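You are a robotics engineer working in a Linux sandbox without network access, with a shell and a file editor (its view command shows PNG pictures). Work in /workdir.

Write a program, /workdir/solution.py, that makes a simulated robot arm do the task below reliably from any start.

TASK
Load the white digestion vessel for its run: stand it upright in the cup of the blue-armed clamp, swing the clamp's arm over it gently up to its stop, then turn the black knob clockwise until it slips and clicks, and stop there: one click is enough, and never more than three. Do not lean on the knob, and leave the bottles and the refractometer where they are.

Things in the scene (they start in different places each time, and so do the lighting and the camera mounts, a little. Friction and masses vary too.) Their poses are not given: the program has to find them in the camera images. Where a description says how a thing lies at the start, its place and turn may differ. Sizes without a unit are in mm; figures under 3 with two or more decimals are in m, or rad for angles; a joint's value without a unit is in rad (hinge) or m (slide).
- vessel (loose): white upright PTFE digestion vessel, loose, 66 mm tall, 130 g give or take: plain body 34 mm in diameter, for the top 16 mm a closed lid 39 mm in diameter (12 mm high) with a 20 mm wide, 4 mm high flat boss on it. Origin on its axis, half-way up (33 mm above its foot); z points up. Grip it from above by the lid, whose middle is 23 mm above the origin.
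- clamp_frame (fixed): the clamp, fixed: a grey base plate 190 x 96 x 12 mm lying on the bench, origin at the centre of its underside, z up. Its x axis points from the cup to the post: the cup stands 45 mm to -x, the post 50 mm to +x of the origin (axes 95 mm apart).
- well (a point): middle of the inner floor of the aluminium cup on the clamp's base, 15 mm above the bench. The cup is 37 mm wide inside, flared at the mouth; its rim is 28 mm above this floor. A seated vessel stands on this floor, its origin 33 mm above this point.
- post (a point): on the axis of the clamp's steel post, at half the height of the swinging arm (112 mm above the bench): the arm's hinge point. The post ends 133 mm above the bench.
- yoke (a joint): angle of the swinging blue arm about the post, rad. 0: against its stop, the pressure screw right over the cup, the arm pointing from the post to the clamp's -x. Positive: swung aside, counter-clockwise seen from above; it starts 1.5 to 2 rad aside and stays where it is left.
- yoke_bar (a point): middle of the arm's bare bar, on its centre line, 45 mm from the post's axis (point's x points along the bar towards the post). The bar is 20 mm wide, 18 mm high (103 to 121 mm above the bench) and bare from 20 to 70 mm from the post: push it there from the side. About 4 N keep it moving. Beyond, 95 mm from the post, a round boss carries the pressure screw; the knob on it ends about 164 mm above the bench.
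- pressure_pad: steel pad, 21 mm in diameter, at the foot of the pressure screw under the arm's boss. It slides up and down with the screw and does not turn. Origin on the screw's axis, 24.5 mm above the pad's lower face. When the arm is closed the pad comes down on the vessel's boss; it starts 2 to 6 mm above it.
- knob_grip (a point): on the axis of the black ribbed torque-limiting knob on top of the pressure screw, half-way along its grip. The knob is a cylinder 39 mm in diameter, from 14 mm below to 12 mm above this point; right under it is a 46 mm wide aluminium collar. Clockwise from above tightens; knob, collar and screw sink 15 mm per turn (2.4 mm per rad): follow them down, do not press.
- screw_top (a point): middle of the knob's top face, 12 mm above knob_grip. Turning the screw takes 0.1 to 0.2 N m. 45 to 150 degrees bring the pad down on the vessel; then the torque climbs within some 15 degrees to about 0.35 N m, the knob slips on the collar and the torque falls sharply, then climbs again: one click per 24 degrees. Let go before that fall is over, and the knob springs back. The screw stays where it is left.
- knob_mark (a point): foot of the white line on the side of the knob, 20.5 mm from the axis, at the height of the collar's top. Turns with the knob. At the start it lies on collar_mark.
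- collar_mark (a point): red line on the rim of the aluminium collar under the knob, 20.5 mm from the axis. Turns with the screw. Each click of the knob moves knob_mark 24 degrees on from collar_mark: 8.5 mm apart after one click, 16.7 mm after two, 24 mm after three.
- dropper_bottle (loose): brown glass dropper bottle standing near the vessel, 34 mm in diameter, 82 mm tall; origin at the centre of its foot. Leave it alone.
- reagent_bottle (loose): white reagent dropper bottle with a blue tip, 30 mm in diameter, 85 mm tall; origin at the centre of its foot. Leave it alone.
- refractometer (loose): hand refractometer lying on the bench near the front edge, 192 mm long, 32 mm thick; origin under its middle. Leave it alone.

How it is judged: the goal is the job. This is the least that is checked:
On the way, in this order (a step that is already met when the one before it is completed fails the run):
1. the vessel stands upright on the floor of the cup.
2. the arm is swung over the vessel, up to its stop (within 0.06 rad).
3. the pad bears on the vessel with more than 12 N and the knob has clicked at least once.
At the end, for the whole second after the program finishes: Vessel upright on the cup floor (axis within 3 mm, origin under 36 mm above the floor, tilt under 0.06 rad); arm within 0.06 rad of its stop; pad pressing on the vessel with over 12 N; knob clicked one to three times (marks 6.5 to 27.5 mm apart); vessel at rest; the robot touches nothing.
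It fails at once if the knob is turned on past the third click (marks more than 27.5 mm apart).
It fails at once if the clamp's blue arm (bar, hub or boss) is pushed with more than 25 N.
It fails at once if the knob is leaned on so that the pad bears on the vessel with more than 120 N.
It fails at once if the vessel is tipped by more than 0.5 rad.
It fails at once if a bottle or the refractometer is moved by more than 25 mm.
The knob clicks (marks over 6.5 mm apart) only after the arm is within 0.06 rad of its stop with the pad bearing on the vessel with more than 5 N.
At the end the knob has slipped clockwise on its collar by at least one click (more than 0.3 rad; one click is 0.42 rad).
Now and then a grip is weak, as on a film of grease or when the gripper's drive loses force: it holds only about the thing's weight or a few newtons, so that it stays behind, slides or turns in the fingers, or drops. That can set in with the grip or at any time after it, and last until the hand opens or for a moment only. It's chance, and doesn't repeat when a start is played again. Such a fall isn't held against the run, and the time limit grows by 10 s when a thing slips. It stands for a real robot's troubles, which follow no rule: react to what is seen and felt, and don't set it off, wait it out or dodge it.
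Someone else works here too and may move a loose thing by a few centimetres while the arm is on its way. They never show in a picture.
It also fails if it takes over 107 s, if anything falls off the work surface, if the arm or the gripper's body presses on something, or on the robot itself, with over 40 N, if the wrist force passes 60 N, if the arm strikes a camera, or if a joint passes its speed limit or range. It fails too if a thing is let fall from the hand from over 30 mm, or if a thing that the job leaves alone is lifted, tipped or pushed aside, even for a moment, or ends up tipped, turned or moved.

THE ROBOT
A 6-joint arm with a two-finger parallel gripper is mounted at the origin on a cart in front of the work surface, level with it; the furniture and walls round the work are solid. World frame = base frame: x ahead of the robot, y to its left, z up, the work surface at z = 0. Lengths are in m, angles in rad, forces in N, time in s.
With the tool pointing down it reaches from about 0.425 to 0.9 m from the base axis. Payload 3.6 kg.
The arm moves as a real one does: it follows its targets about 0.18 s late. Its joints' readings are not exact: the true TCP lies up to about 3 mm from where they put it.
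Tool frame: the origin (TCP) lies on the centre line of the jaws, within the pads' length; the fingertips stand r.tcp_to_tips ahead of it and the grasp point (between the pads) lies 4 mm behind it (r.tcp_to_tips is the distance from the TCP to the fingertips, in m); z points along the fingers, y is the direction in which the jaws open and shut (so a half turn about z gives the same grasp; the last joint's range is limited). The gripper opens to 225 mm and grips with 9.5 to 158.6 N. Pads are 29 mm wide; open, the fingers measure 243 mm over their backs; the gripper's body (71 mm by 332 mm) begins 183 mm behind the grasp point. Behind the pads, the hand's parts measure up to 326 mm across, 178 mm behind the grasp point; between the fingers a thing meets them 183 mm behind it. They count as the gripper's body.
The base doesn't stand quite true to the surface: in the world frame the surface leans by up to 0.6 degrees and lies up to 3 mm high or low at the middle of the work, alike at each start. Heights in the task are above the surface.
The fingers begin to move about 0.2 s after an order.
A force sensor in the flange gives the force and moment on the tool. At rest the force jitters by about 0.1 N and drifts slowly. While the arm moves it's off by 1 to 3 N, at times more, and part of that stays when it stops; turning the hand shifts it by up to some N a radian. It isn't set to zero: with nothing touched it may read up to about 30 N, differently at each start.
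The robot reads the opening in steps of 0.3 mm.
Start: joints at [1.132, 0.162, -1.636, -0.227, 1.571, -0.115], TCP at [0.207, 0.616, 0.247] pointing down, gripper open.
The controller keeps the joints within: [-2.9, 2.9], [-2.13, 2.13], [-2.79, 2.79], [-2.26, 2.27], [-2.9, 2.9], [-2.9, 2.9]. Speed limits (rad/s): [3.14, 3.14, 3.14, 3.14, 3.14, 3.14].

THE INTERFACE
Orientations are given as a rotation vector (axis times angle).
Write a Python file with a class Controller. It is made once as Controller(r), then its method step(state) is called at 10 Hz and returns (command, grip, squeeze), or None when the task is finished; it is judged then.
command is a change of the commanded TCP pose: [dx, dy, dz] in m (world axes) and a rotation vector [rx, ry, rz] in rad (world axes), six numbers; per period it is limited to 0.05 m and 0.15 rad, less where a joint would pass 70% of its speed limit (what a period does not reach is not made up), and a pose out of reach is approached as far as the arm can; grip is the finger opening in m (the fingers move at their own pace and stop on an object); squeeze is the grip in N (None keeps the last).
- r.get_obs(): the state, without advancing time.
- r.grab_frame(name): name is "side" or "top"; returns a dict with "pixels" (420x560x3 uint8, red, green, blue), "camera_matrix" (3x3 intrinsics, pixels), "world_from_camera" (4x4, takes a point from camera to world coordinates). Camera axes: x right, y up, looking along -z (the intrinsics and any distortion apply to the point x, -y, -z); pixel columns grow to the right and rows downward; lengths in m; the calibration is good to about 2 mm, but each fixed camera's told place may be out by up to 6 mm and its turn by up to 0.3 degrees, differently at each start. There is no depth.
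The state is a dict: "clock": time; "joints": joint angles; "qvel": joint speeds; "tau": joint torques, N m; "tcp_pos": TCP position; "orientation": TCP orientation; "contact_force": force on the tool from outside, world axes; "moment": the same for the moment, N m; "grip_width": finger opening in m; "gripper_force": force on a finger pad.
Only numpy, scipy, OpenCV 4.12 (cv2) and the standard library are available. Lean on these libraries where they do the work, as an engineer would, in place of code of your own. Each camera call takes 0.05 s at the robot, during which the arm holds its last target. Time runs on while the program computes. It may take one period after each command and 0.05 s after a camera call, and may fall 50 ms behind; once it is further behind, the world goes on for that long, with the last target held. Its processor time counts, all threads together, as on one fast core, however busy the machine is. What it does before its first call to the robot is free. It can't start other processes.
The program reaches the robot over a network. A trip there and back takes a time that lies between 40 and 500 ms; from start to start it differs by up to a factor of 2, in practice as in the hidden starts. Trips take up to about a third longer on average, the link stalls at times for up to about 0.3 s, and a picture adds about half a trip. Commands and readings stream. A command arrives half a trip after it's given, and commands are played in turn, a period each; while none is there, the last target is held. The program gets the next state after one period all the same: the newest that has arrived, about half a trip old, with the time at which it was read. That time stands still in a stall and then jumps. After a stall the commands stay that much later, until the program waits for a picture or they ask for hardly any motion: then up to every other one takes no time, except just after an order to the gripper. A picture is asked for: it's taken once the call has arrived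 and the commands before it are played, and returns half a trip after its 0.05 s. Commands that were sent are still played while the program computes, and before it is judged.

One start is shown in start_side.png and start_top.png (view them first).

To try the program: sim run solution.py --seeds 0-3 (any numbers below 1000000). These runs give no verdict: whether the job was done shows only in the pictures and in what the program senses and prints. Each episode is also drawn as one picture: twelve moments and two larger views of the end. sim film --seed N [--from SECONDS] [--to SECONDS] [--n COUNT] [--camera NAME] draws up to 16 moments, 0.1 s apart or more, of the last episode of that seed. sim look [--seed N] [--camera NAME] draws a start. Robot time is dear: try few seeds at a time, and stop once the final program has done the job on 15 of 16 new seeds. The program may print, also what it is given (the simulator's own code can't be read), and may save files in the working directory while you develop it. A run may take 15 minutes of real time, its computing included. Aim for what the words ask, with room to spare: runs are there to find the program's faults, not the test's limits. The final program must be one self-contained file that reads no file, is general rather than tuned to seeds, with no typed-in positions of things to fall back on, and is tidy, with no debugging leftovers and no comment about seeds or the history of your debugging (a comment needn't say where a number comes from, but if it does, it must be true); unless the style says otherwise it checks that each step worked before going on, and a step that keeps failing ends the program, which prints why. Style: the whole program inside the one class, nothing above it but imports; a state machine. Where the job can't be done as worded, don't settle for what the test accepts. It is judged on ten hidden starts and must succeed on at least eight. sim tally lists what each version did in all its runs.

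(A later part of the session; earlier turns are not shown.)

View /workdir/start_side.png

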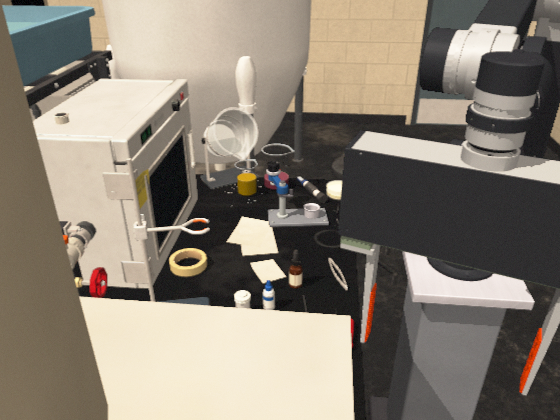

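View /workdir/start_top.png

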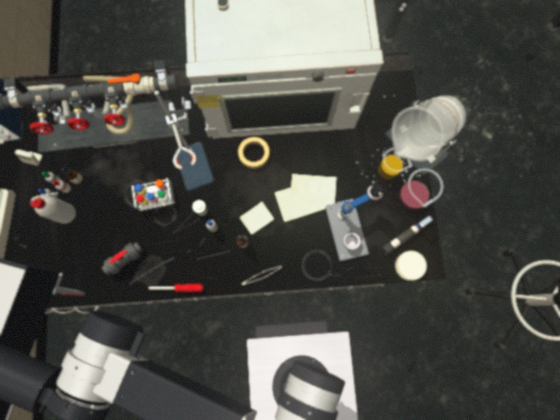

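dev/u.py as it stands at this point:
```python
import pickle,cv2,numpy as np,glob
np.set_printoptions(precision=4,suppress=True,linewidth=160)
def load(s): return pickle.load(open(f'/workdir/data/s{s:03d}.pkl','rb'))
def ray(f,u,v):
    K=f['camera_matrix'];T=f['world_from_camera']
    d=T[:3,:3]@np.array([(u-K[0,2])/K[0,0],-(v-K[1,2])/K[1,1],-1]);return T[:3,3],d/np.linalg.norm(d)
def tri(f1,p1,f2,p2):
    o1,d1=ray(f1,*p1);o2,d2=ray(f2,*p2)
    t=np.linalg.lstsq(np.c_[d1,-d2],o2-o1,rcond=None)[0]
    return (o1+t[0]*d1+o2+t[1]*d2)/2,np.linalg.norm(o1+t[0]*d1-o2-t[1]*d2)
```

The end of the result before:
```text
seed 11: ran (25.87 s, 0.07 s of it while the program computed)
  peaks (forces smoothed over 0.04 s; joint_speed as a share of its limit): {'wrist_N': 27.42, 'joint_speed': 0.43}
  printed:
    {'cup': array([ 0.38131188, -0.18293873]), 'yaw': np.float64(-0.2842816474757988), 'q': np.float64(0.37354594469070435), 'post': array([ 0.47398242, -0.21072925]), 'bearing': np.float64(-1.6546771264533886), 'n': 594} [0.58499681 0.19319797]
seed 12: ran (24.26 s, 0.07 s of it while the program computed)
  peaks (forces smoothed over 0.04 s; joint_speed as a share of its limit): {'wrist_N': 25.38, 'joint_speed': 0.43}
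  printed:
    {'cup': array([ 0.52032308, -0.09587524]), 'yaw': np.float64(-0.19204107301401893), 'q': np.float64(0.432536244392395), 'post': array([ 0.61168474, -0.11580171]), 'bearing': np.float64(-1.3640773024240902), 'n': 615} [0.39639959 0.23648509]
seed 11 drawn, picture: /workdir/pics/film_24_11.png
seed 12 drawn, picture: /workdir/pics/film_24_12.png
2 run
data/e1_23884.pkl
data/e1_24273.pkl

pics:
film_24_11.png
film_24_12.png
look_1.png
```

```bash
cd /workdir; python3 -c "import matplotlib; print(matplotlib.__version__)"; python3 - <<'E'
import sys;sys.path.insert(0,'dev')
from u import *
rows=[]
for f in sorted(glob.glob('data/e1*')):
    log,fr=pickle.load(open(f,'rb'))
    print(f)
    for i,l in enumerate(log):
        if (l['tag'] in('pinch','open','still') and i%2==0) or i%6==0:
            print(i,l['tag'],'%.2f'%l['clock'],((l['tcp_pos']-l['goal'][:3])*1e3).round(2),l['contact_force'].round(1),l['moment'].round(3),'%.1f %.1f'%(l['grip_width']*1e3,l['gripper_force']),l['joints'][[0,2,5]].round(2))
    rows.append(np.hstack([x[1]['pixels'][60:380,100:460] for x in fr[2::2]]));rows.append(np.hstack([x[1]['pixels'][60:380,100:460] for x in fr[3::2]]))
cv2.imwrite('v.png',np.vstack(rows)[...,::-1])
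E
```

View /workdir/v.png

View /workdir/pics/film_24_11.png

```text
data/e1_23884.pkl
0 go 0.00 [-2.2   1.29  0.1 ] [-10.3   6.6  -7.9] [-0.103 -0.052  0.102] 224.9 0.0 [ 1.13 -1.64 -0.12]
6 go 1.24 [-78.12  57.56   5.68] [-12.7   8.9  -7. ] [0.018 0.141 0.119] 206.9 0.0 [ 1.11 -1.64 -0.12]
12 go 1.87 [-102.41  132.26    8.39] [-11.7   7.4  -6.3] [-0.005 -0.017  0.147] 122.7 0.0 [ 0.9  -1.73 -0.25]
18 go 2.42 [-56.89 200.87  11.19] [-8.5  6.  -5.9] [-0.023 -0.092  0.147] 80.1 0.0 [ 0.57 -1.86 -0.44]
24 go 3.07 [ 28.37 159.96   9.89] [-10.2   6.8  -5.6] [-0.146 -0.081  0.146] 80.1 0.0 [ 0.1  -2.02 -0.7 ]
30 go 3.65 [58.11 98.21  8.33] [-11.5   8.8  -6.6] [-0.101 -0.004  0.145] 80.1 0.0 [-0.28 -2.14 -0.92]
36 go 4.26 [30.21 33.94  5.91] [-11.2   8.7  -9. ] [-0.032 -0.005  0.145] 80.1 0.0 [-0.52 -2.21 -1.06]
42 go 4.81 [ 0.44  1.32 60.08] [-11.3   7.3  -6.3] [-0.164  0.003  0.144] 80.1 0.0 [-0.62 -2.23 -1.12]
48 go 5.47 [ 0.18  0.24 86.19] [-11.7   7.9  -7.9] [-0.045  0.016  0.15 ] 80.1 0.0 [-0.62 -2.37 -1.13]
54 still 6.07 [ 0.16  0.28 28.68] [-11.8   7.3  -6.7] [-0.058  0.017  0.159] 80.1 0.0 [-0.62 -2.55 -1.13]
56 still 6.27 [-0.05  0.42 11.01] [-11.7   7.3  -8.1] [-0.031  0.023  0.144] 80.1 0.0 [-0.62 -2.58 -1.13]
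58 still 6.44 [0.02 0.37 3.28] [-11.9   7.2  -7.8] [-0.044  0.017  0.167] 80.1 0.0 [-0.62 -2.6  -1.13]
60 still 6.67 [0.18 0.24 0.99] [-11.9   7.6  -7.2] [-0.064  0.04   0.143] 80.1 0.0 [-0.62 -2.6  -1.13]
62 still 6.87 [0.18 0.24 0.65] [-11.9   7.6  -7.2] [-0.065  0.027  0.141] 80.1 0.0 [-0.62 -2.6  -1.13]
64 pinch 7.07 [0.16 0.26 0.55] [-11.9   7.6  -7.5] [-0.051  0.024  0.152] 80.1 0.0 [-0.62 -2.6  -1.13]
66 pinch 7.26 [0.17 0.27 0.52] [-11.8   7.5  -7.2] [-0.039  0.035  0.15 ] 80.1 0.0 [-0.62 -2.6  -1.13]
68 pinch 7.46 [0.18 0.23 0.54] [-11.5   7.5  -7.6] [-0.052 -0.014  0.128] 78.9 0.0 [-0.62 -2.6  -1.13]
70 pinch 7.65 [ 0.25 -0.04  0.67] [  0.1  -7.9 -17.1] [-5.875 -4.103  0.176] 56.8 11.2 [-0.62 -2.6  -1.13]
72 pinch 7.87 [ 0.51 -0.64  0.98] [  3.3  -6.3 -26.2] [-4.272 -4.765  0.296] 55.7 9.5 [-0.63 -2.6  -1.13]
74 pinch 8.06 [ 0.52 -0.71  1.01] [  3.4  -6.4 -26. ] [-4.274 -4.785  0.281] 55.7 9.5 [-0.63 -2.6  -1.13]
76 pinch 8.25 [ 0.5  -0.68  0.98] [  3.2  -6.1 -26. ] [-4.235 -4.737  0.284] 55.7 9.5 [-0.63 -2.6  -1.13]
78 pinch 8.45 [ 0.53 -0.71  1.  ] [  3.3  -6.3 -26. ] [-4.263 -4.749  0.288] 55.7 9.5 [-0.63 -2.6  -1.13]
80 pinch 8.67 [ 0.54 -0.68  1.  ] [  3.1  -6.3 -26.1] [-4.266 -4.765  0.282] 55.7 9.5 [-0.63 -2.6  -1.13]
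82 pinch 8.87 [ 0.51 -0.68  0.99] [  3.2  -6.1 -25.9] [-4.249 -4.756  0.285] 55.7 9.5 [-0.63 -2.6  -1.13]
84 open 9.80 [ 0.5  -0.66  0.97] [  3.2  -6.1 -25.9] [-4.262 -4.747  0.287] 55.7 9.5 [-0.63 -2.6  -1.13]
86 open 10.02 [ 0.47 -0.67  0.97] [  3.3  -6.3 -26.1] [-4.259 -4.75   0.283] 55.7 9.5 [-0.63 -2.6  -1.13]
88 open 10.22 [ 0.48 -0.61  0.96] [-11.5   7.   -6.7] [-0.061  0.047  0.171] 64.0 0.0 [-0.63 -2.6  -1.13]
90 turn 10.39 [ 0.47 -0.59  0.95] [-11.3   7.4  -7.2] [-0.053  0.011  0.155] 79.2 0.0 [-0.63 -2.6  -1.13]
96 turn 11.01 [ 0.49 -0.59  0.95] [-12.4   8.   -7.8] [-0.038  0.026  0.161] 80.1 0.0 [-0.63 -2.6  -0.98]
102 turn 11.61 [ 0.48 -0.59  0.94] [-11.7   9.1  -8. ] [0.017 0.054 0.09 ] 80.1 0.0 [-0.63 -2.6  -0.27]
106 still 11.96 [ 0.47 -0.58  0.94] [-12.2  10.   -6.9] [0.041 0.051 0.024] 80.1 0.0 [-0.63 -2.6   0.17]
108 still 12.20 [ 0.47 -0.6   0.95] [-11.3  10.2  -7.4] [ 0.09   0.048 -0.009] 80.1 0.0 [-0.63 -2.6   0.36]
110 still 12.41 [ 0.45 -0.6   0.94] [-11.2  10.7  -7. ] [ 0.078  0.033 -0.016] 80.1 0.0 [-0.63 -2.6   0.43]
112 still 12.62 [ 0.47 -0.59  0.95] [-11.6  10.3  -7.4] [ 0.063  0.059 -0.004] 80.1 0.0 [-0.63 -2.6   0.44]
114 still 12.80 [ 0.46 -0.59  0.94] [-11.3  10.3  -7.7] [ 0.09   0.035 -0.001] 80.1 0.0 [-0.63 -2.6   0.44]
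116 pinch 13.01 [ 0.44 -0.59  0.93] [-11.3  10.6  -7.4] [ 0.086  0.018 -0.011] 80.1 0.0 [-0.63 -2.6   0.45]
118 pinch 13.22 [ 0.46 -0.59  0.94] [-11.3  10.6  -7.6] [ 0.102  0.026 -0.009] 80.1 0.0 [-0.63 -2.6   0.45]
120 pinch 13.39 [ 0.04 -0.31  0.62] [-11.2  10.8  -7.4] [ 0.063  0.015 -0.014] 80.1 0.0 [-0.63 -2.6   0.45]
122 pinch 13.61 [0.11 0.02 0.57] [-11.6  10.9  -7.4] [ 0.111  0.042 -0.01 ] 65.4 0.0 [-0.62 -2.6   0.45]
124 pinch 13.81 [1.64 1.77 0.75] [ 14.2   2.7 -13.9] [-2.593 -8.54  -0.6  ] 58.7 9.5 [-0.62 -2.6   0.45]
126 pinch 14.02 [1.64 1.79 0.74] [ 14.5   2.6 -13.6] [-2.632 -8.549 -0.62 ] 58.7 9.5 [-0.62 -2.6   0.45]
128 pinch 14.18 [1.67 1.78 0.76] [ 14.3   2.7 -13.7] [-2.624 -8.546 -0.604] 58.7 9.5 [-0.62 -2.6   0.45]
130 pinch 14.39 [1.63 1.8  0.73] [ 14.3   2.8 -13.7] [-2.647 -8.535 -0.603] 58.7 9.5 [-0.62 -2.6   0.45]
132 pinch 14.61 [1.66 1.79 0.75] [ 14.1   2.9 -13.8] [-2.63  -8.551 -0.613] 58.7 9.5 [-0.62 -2.6   0.45]
134 pinch 14.82 [1.62 1.78 0.72] [ 14.3   2.6 -13.6] [-2.631 -8.548 -0.605] 58.7 9.5 [-0.62 -2.6   0.45]
136 open 14.98 [1.63 1.8  0.73] [ 14.3   2.9 -13.6] [-2.623 -8.534 -0.596] 58.7 9.5 [-0.62 -2.6   0.45]
138 open 15.11 [1.65 1.76 0.76] [ 14.3   2.7 -13.6] [-2.651 -8.528 -0.61 ] 58.7 9.5 [-0.62 -2.6   0.45]
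140 open 15.42 [1.64 1.77 0.74] [ 14.3   2.5 -13.7] [-2.624 -8.555 -0.613] 58.7 9.5 [-0.62 -2.6   0.45]
144 up 15.82 [  1.35   1.82 -46.42] [-11.4  10.3  -7.8] [ 0.084  0.056 -0.008] 80.1 0.0 [-0.62 -2.6   0.45]
150 hover 17.21 [-15.47  -8.69   0.05] [-11.5  10.2  -7.9] [0.087 0.015 0.   ] 80.1 0.0 [-0.62 -2.41  0.45]
156 hover 17.80 [-71.91 -62.78   0.82] [-11.1   9.   -5.3] [-0.018  0.104  0.013] 80.1 0.0 [-0.55 -2.37  0.39]
162 hover 18.41 [-63.35 -99.98   0.66] [-12.7   7.5  -8.4] [-0.047  0.043  0.057] 80.1 0.0 [-0.31 -2.23  0.23]
168 hover 19.00 [-16.34 -45.23   1.87] [-12.1   7.8  -7.7] [-0.007  0.046  0.097] 80.1 0.0 [-0.08 -2.09  0.06]
174 hover 20.41 [ -2.98 -58.9    0.43] [-11.7   6.4  -7.2] [-0.136  0.047  0.114] 80.1 0.0 [-0.   -2.03 -0.  ]
180 hover 21.02 [  2.91 -42.25   0.51] [-12.2   8.1  -7.1] [0.073 0.014 0.114] 80.1 0.0 [ 0.13 -1.99  0.13]
186 hover 22.29 [0.16 0.19 0.51] [-12.2   8.2  -7.7] [-0.024  0.067  0.104] 80.1 0.0 [ 0.2  -1.96  0.2 ]
192 hover 22.90 [0.15 0.19 0.5 ] [-12.    6.4  -8. ] [-0.05   0.05   0.117] 80.1 0.0 [ 0.2  -1.96 -0.11]
198 hover 23.55 [0.19 0.22 0.54] [-10.6   6.9  -8. ] [-0.092  0.017  0.148] 80.1 0.0 [ 0.2  -1.96 -0.69]
data/e1_24273.pkl
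0 go 0.00 [-2.14  1.05  0.12] [ 5.3 17.2 -4.4] [-0.886  0.086 -0.642] 224.9 0.0 [ 1.13 -1.64 -0.12]
6 go 1.18 [-72.29  45.18   5.79] [ 3.3 18.9 -4.9] [-0.81   0.228 -0.608] 198.1 0.0 [ 1.11 -1.64 -0.13]
12 go 1.79 [-104.28  109.11    8.63] [ 4.4 19.6 -3.5] [-0.815  0.137 -0.588] 116.1 0.0 [ 0.9  -1.7  -0.24]
18 go 2.38 [-69.03 159.4   10.37] [ 6.9 18.3 -6.1] [-0.875  0.048 -0.557] 80.1 0.0 [ 0.57 -1.8  -0.42]
24 go 2.98 [ -6.52 147.86   9.38] [ 5.9 12.3 -5. ] [-1.642 -0.027 -0.483] 80.1 0.0 [ 0.2  -1.9  -0.63]
30 go 3.58 [21.83 99.3   6.99] [ 4.8 17.7 -5. ] [-1.047  0.172 -0.413] 80.1 0.0 [-0.1  -1.98 -0.79]
36 go 4.14 [ 5.35 15.25 15.25] [ 4.6 18.6 -4.6] [-1.105  0.243 -0.367] 80.1 0.0 [-0.29 -2.03 -0.9 ]
42 go 4.78 [ 0.73  0.13 72.  ] [ 6.2 18.8 -3.3] [-0.946  0.195 -0.347] 80.1 0.0 [-0.32 -2.08 -0.92]
48 go 5.38 [ 0.78  0.05 61.04] [ 5.2 19.5 -4.2] [-0.933  0.213 -0.36 ] 80.1 0.0 [-0.32 -2.23 -0.92]
52 still 5.78 [ 0.54  0.17 19.33] [ 5.4 18.7 -3.6] [-0.928  0.218 -0.347] 80.1 0.0 [-0.32 -2.31 -0.92]
54 still 5.97 [0.34 0.21 6.55] [ 5.7 18.5 -4.4] [-0.943  0.234 -0.366] 80.1 0.0 [-0.32 -2.33 -0.92]
56 still 6.18 [0.3  0.28 1.44] [ 5.  18.5 -3.7] [-0.918  0.212 -0.362] 80.1 0.0 [-0.32 -2.33 -0.92]
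58 still 6.38 [0.27 0.31 0.75] [ 5.2 18.2 -3.8] [-0.938  0.228 -0.347] 80.1 0.0 [-0.32 -2.33 -0.92]
60 still 6.58 [0.21 0.3  0.61] [ 5.1 18.1 -3.7] [-0.945  0.22  -0.362] 80.1 0.0 [-0.32 -2.33 -0.92]
62 pinch 6.78 [0.18 0.3  0.54] [ 5.2 18.3 -3.5] [-0.908  0.206 -0.357] 80.1 0.0 [-0.32 -2.33 -0.92]
64 pinch 6.97 [0.17 0.31 0.53] [ 5.2 18.1 -3.7] [-0.939  0.216 -0.357] 80.1 0.0 [-0.32 -2.33 -0.92]
66 pinch 7.18 [0.13 0.13 0.51] [ 5.2 18.3 -3.7] [-0.941  0.204 -0.374] 68.7 0.0 [-0.32 -2.33 -0.92]
68 pinch 7.37 [ 0.59 -1.05  0.88] [ 21.6   5.6 -18.3] [-4.81  -5.332 -0.003] 53.5 9.7 [-0.32 -2.33 -0.92]
70 pinch 7.59 [ 0.6  -1.11  0.87] [ 22.5   7.  -16.9] [-4.42  -5.678  0.038] 53.5 9.6 [-0.32 -2.33 -0.92]
72 pinch 7.78 [ 0.59 -1.1   0.86] [ 22.6   7.  -17. ] [-4.433 -5.685  0.053] 53.5 9.6 [-0.32 -2.33 -0.92]
74 pinch 7.96 [ 0.61 -1.11  0.87] [ 22.3   7.  -17.2] [-4.415 -5.66   0.037] 53.5 9.6 [-0.32 -2.33 -0.92]
76 pinch 8.19 [ 0.62 -1.12  0.88] [ 22.4   7.2 -17.1] [-4.412 -5.674  0.032] 53.5 9.6 [-0.32 -2.33 -0.92]
78 pinch 8.38 [ 0.6  -1.13  0.86] [ 22.6   6.9 -17.1] [-4.408 -5.673  0.029] 53.5 9.6 [-0.32 -2.33 -0.92]
80 pinch 8.59 [ 0.6  -1.11  0.86] [ 22.6   7.  -17.2] [-4.407 -5.675  0.045] 53.5 9.6 [-0.32 -2.33 -0.92]
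82 open 9.46 [ 0.6  -1.12  0.87] [ 22.5   7.1 -17. ] [-4.401 -5.688  0.023] 53.5 9.6 [-0.32 -2.33 -0.92]
84 open 9.66 [ 0.59 -1.1   0.85] [ 22.6   6.9 -17. ] [-4.405 -5.672  0.045] 53.5 9.6 [-0.32 -2.33 -0.92]
86 open 9.85 [ 0.52 -0.98  0.8 ] [ 4.9 17.8 -3.4] [-0.955  0.226 -0.338] 63.7 0.0 [-0.32 -2.33 -0.92]
90 turn 10.24 [ 0.5  -0.98  0.79] [ 5.  18.2 -3.8] [-0.919  0.209 -0.35 ] 80.1 0.0 [-0.32 -2.33 -0.92]
96 turn 10.84 [ 0.64 -0.67  0.82] [ 5.9 18.5 -4.4] [-0.937  0.283 -0.082] 80.1 0.0 [-0.32 -2.33 -0.54]
102 turn 11.44 [ 0.62 -0.67  0.8 ] [ 6.  18.8 -3.6] [-0.901  0.426  0.411] 80.1 0.0 [-0.32 -2.33  0.24]
104 still 11.65 [ 0.62 -0.7   0.81] [ 7.2 18.9 -3.5] [-0.896  0.475  0.522] 80.1 0.0 [-0.32 -2.33  0.46]
106 still 11.84 [ 0.6  -0.69  0.78] [ 6.3 18.7 -4.1] [-0.839  0.477  0.585] 80.1 0.0 [-0.32 -2.33  0.59]
108 still 12.05 [ 0.61 -0.68  0.78] [ 7.2 19.  -4. ] [-0.847  0.512  0.628] 80.1 0.0 [-0.32 -2.33  0.64]
110 still 12.25 [ 0.64 -0.7   0.84] [ 7.2 18.9 -4.2] [-0.835  0.515  0.612] 80.1 0.0 [-0.32 -2.33  0.65]
112 still 12.43 [ 0.11 -0.52  0.46] [ 7.1 18.9 -4. ] [-0.842  0.497  0.623] 80.1 0.0 [-0.32 -2.33  0.65]
114 pinch 12.64 [-0.   -0.49  0.39] [ 7.1 19.2 -4.3] [-0.834  0.48   0.645] 80.1 0.0 [-0.32 -2.33  0.65]
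116 pinch 12.85 [ 0.04 -0.01  0.35] [ 7.  19.2 -3.8] [-0.862  0.486  0.627] 80.1 0.0 [-0.32 -2.33  0.65]
118 pinch 13.04 [0.04 0.26 0.33] [ 7.4 19.6 -3.8] [-0.814  0.515  0.625] 79.8 0.0 [-0.32 -2.33  0.65]
120 pinch 13.26 [-1.32 -0.76 -0.28] [-11.7  12.1  11.6] [-3.76   7.094  0.431] 60.1 9.6 [-0.32 -2.33  0.65]
122 pinch 13.45 [-1.36 -0.76 -0.3 ] [-10.7  11.8  12.3] [-3.826  6.937  0.416] 60.1 9.5 [-0.32 -2.33  0.65]
124 pinch 13.65 [-1.34 -0.79 -0.29] [-10.6  11.8  12.5] [-3.77   6.882  0.422] 60.1 9.5 [-0.32 -2.33  0.65]
126 pinch 13.86 [-1.34 -0.77 -0.28] [-10.4  11.8  12.4] [-3.795  6.877  0.423] 60.1 9.5 [-0.32 -2.33  0.65]
128 pinch 14.06 [-1.38 -0.76 -0.32] [-10.7  11.7  12.4] [-3.797  6.878  0.432] 60.1 9.5 [-0.32 -2.33  0.65]
130 pinch 14.25 [-1.4  -0.76 -0.33] [-10.5  11.9  12.2] [-3.779  6.858  0.409] 60.1 9.5 [-0.32 -2.33  0.65]
132 pinch 14.44 [-1.36 -0.77 -0.3 ] [-10.5  11.8  12.3] [-3.787  6.877  0.407] 60.1 9.5 [-0.32 -2.33  0.65]
134 open 14.65 [-1.37 -0.75 -0.31] [-10.4  11.8  12.4] [-3.785  6.872  0.42 ] 60.1 9.5 [-0.32 -2.33  0.65]
136 open 14.85 [-1.37 -0.78 -0.32] [-10.6  11.8  12.4] [-3.795  6.874  0.408] 60.1 9.5 [-0.32 -2.33  0.65]
138 open 15.05 [-1.38 -0.75 -0.31] [-8.5 11.6  9.5] [-3.554  5.867  0.438] 60.4 7.9 [-0.32 -2.33  0.65]
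144 up 15.62 [ -3.97   1.62 -87.76] [ 6.3 19.6 -7.5] [-0.821  0.647  0.644] 80.1 0.0 [-0.32 -2.33  0.65]
150 hover 16.84 [ 23.31 -61.05   2.61] [ 7.1 17.3 -4.8] [-0.983  0.516  0.604] 80.1 0.0 [-0.32 -2.18  0.65]
156 hover 17.43 [ 59.79 -83.54   2.99] [ 6.  19.4 -3.7] [-0.898  0.413  0.394] 80.1 0.0 [-0.15 -2.28  0.44]
162 hover 18.04 [ 15.28 -11.69   2.97] [ 5.2 19.9 -3.4] [-0.856  0.448  0.112] 80.1 0.0 [ 0.07 -2.4   0.15]
168 hover 19.22 [ -6.26 -73.83  -0.91] [ 6.  18.1 -1.1] [-1.166  0.224  0.044] 80.1 0.0 [ 0.12 -2.42  0.11]
174 hover 19.81 [ -2.91 -18.08  -2.31] [ 5.3 19.4 -5. ] [-0.75   0.378  0.048] 80.1 0.0 [ 0.34 -2.35  0.33]
180 hover 21.00 [0.08 0.39 0.49] [ 6.1 19.2 -3.9] [-0.991  0.306  0.01 ] 80.1 0.0 [ 0.38 -2.33  0.34]
186 hover 21.59 [0.09 0.4  0.52] [ 4.3 17.2 -4.7] [-0.958  0.204 -0.256] 80.1 0.0 [ 0.38 -2.33 -0.11]
192 hover 22.20 [0.05 0.41 0.5 ] [ 4.3 17.5 -4. ] [-0.905  0.129 -0.488] 80.1 0.0 [ 0.38 -2.33 -0.58]
Traceback (most recent call last):
  File "<string>", line 1, in <module>
    import matplotlib; print(matplotlib.__version__)
    ^^^^^^^^^^^^^^^^^
ModuleNotFoundError: No module named 'matplotlib'
```

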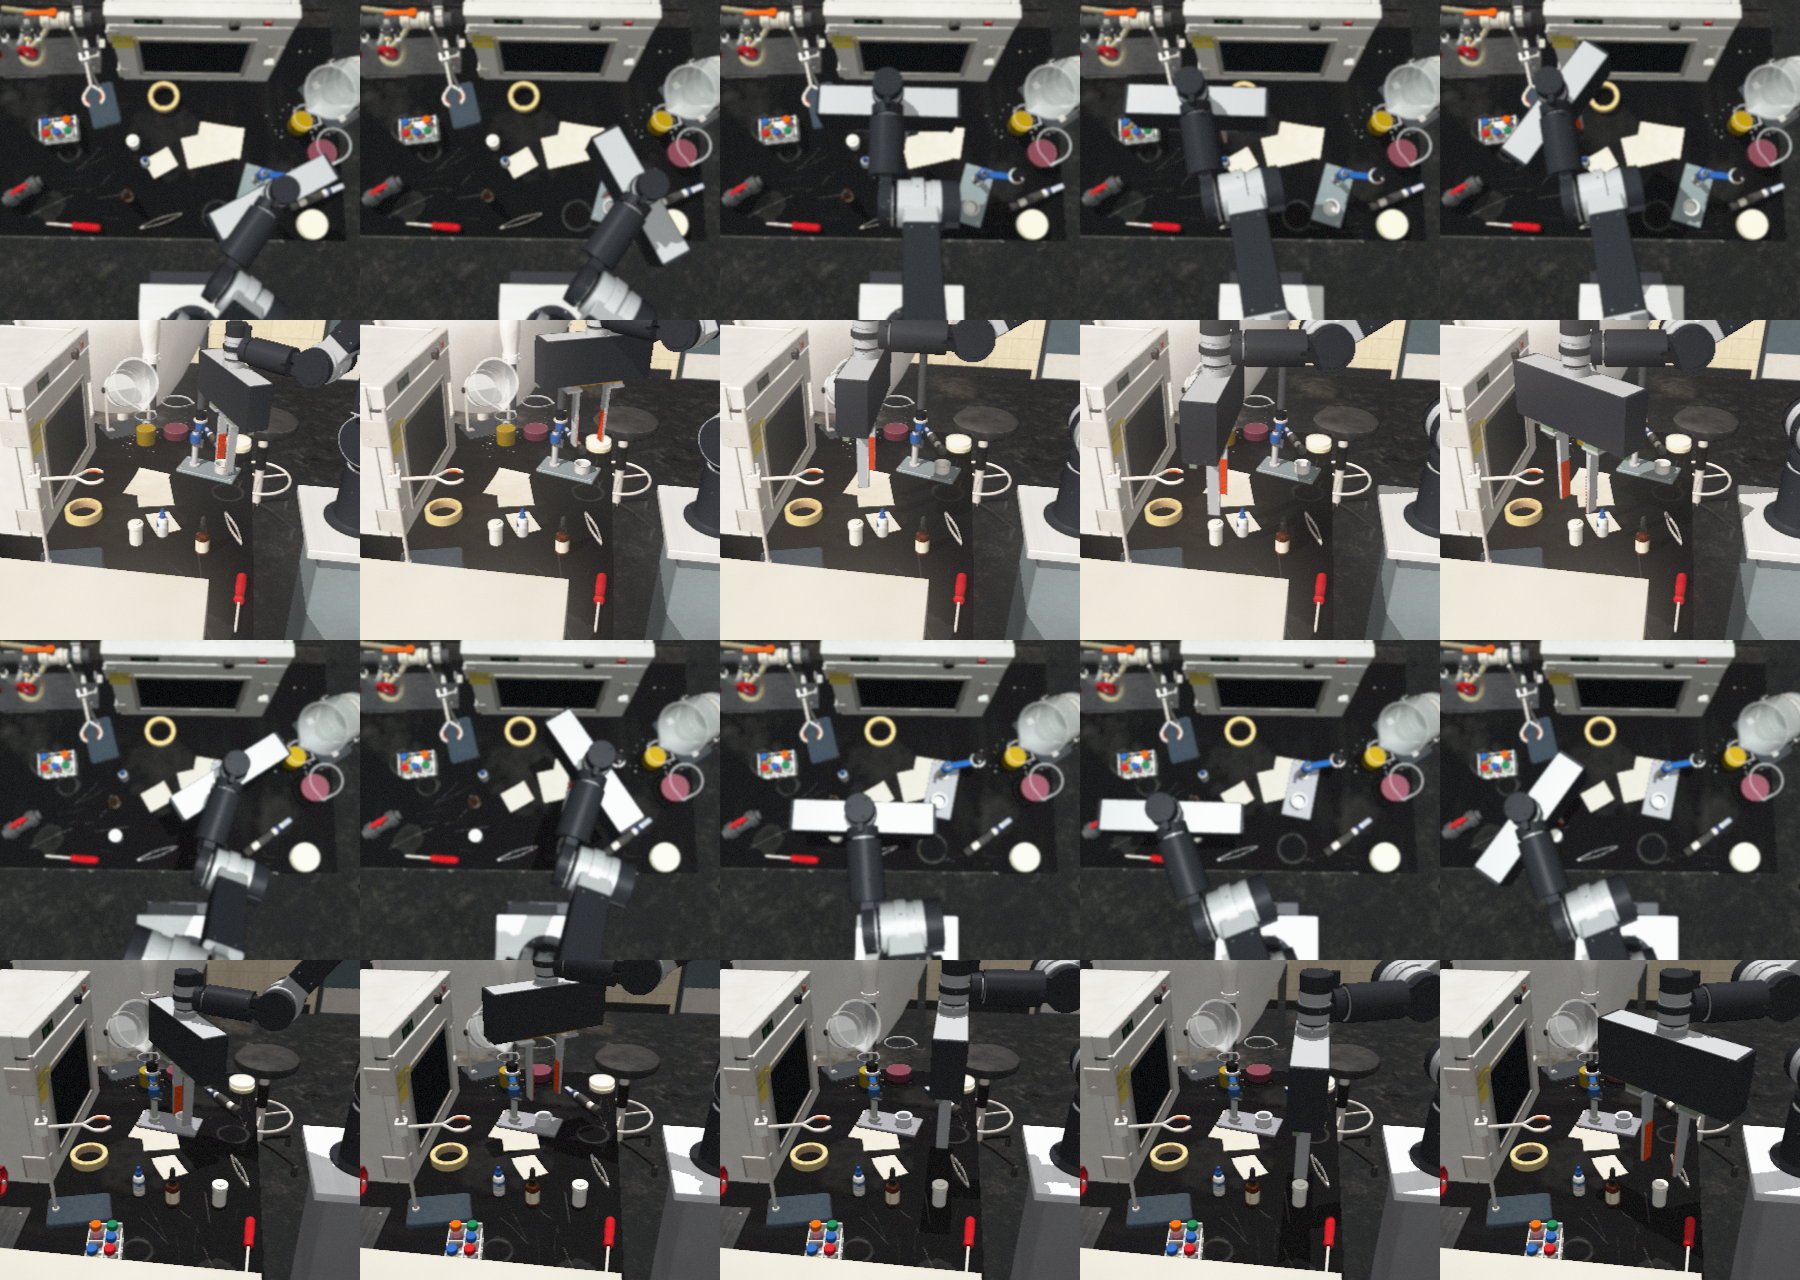

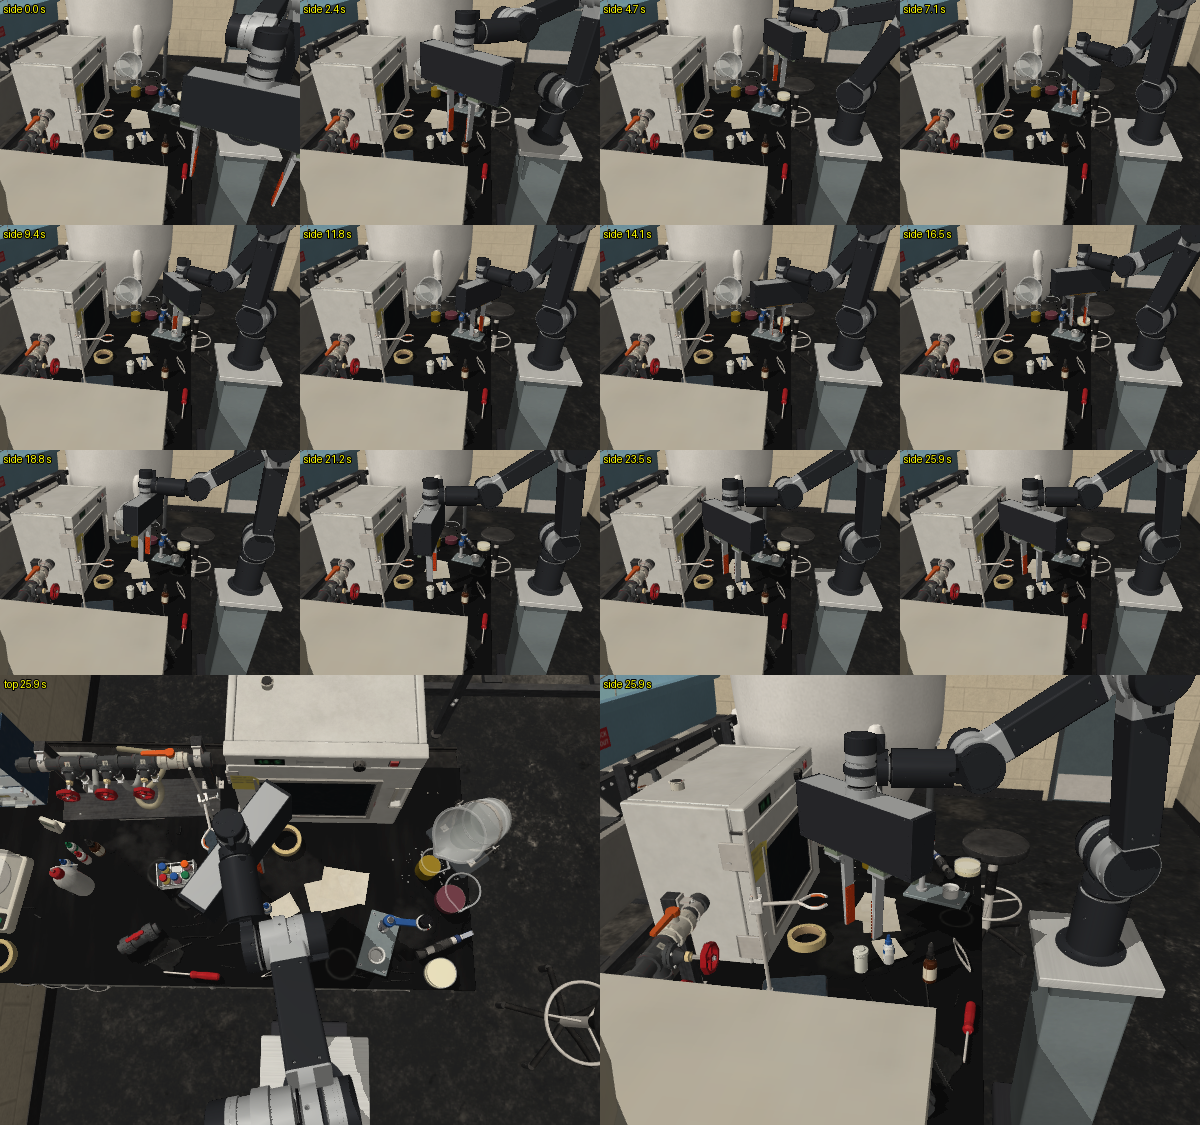

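```bash
cd /workdir; cat >> dev/u.py <<'E'
from scipy.spatial.transform import Rotation as Rot
def yaw(l):
    R=Rot.from_rotvec(l['orientation']).as_matrix();return np.arctan2(R[1,0],R[0,0])
def plot(series,W=900,H=260,title=''):
    im=np.full((H,W,3),255,np.uint8)
    xs=np.concatenate([np.asarray(s[0],float) for s in series]);ys=np.concatenate([np.asarray(s[1],float) for s in series])
    x0,x1,y0,y1=xs.min(),xs.max()+1e-9,ys.min(),ys.max()+1e-9
    X=lambda x:50+(np.asarray(x)-x0)/(x1-x0)*(W-60);Y=lambda y:H-20-(np.asarray(y)-y0)/(y1-y0)*(H-35)
    for a,b,hor in((x0,x1,0),(y0,y1,1)):
        st=10**np.floor(np.log10((b-a)/4));st*=[1,2,5,10][np.searchsorted([1.5,3,7],(b-a)/6/st)]
        for v in np.arange(np.ceil(a/st)*st,b,st):
            if hor: cv2.line(im,(50,int(Y(v))),(W,int(Y(v))),(225,)*3);cv2.putText(im,'%.3g'%round(v,6),(2,int(Y(v))+4),0,.4,(0,0,0))
            else: cv2.line(im,(int(X(v)),0),(int(X(v)),H-15),(225,)*3);cv2.putText(im,'%.3g'%round(v,6),(int(X(v))-8,H-4),0,.4,(0,0,0))
    for s,c in zip(series,[(0,0,220),(0,150,0),(220,0,0),(0,0,0),(200,0,200),(0,160,220)]):
        p=np.c_[X(s[0]),Y(s[1])].astype(np.int32);cv2.polylines(im,[p],False,c,1,cv2.LINE_AA)
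        for q in p: cv2.circle(im,tuple(q),1,c,-1)
    cv2.putText(im,title,(60,12),0,.45,(0,0,0));return im
E
python3 - <<'E'
import sys;sys.path.insert(0,'dev')
from u import *
cols=[]
for f in sorted(glob.glob('data/e1*')):
    log,fr=pickle.load(open(f,'rb'))
    L=[l for l in log if l['gripper_force']==0]
    ps=np.array([yaw(l) for l in L]);t=np.array([l['clock'] for l in L])
    W=np.array([np.r_[l['contact_force'],l['moment']] for l in L]);tau=np.array([l['tau'][5] for l in L]);qv=np.array([l['qvel'][5] for l in L])
    A=np.c_[ps*0+1,np.cos(ps),np.sin(ps)];c=np.linalg.lstsq(A,W,rcond=None)[0];print(c,(W-A@c).std(0))
    R=W-A@c
    cols.append(np.vstack([plot([(ps,W[:,5])],title='Mz vs yaw'),plot([(t,R[:,5])],title='Mz res'),plot([(t,R[:,i]) for i in range(3)],title='F res'),plot([(t,R[:,i]/.33) for i in(3,4)],title='M res/.33'),plot([(t,tau),(t,qv)],title='tau6,qv6')]))
cv2.imwrite('v.png',np.hstack(cols))
E
```

View /workdir/v.png

```text
[[-10.4951   9.4931  -7.6495   0.0413   0.0271   0.0015]
 [ -1.5131  -1.6243   0.2177  -0.082    0.011    0.1219]
 [  0.4409  -1.7584   0.2176  -0.0763  -0.0269   0.0817]] [0.8411 0.915  0.8198 0.0757 0.0537 0.0129]
[[ 6.2898 18.2122 -4.8002 -0.7552  0.298   0.0461]
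 [-0.4921  0.5615  0.9265 -0.2086  0.0295 -0.0035]
 [-1.4147 -0.6009  0.0969 -0.0314 -0.2078 -0.701 ]] [0.7739 0.9673 0.8356 0.0904 0.0535 0.0143]
```

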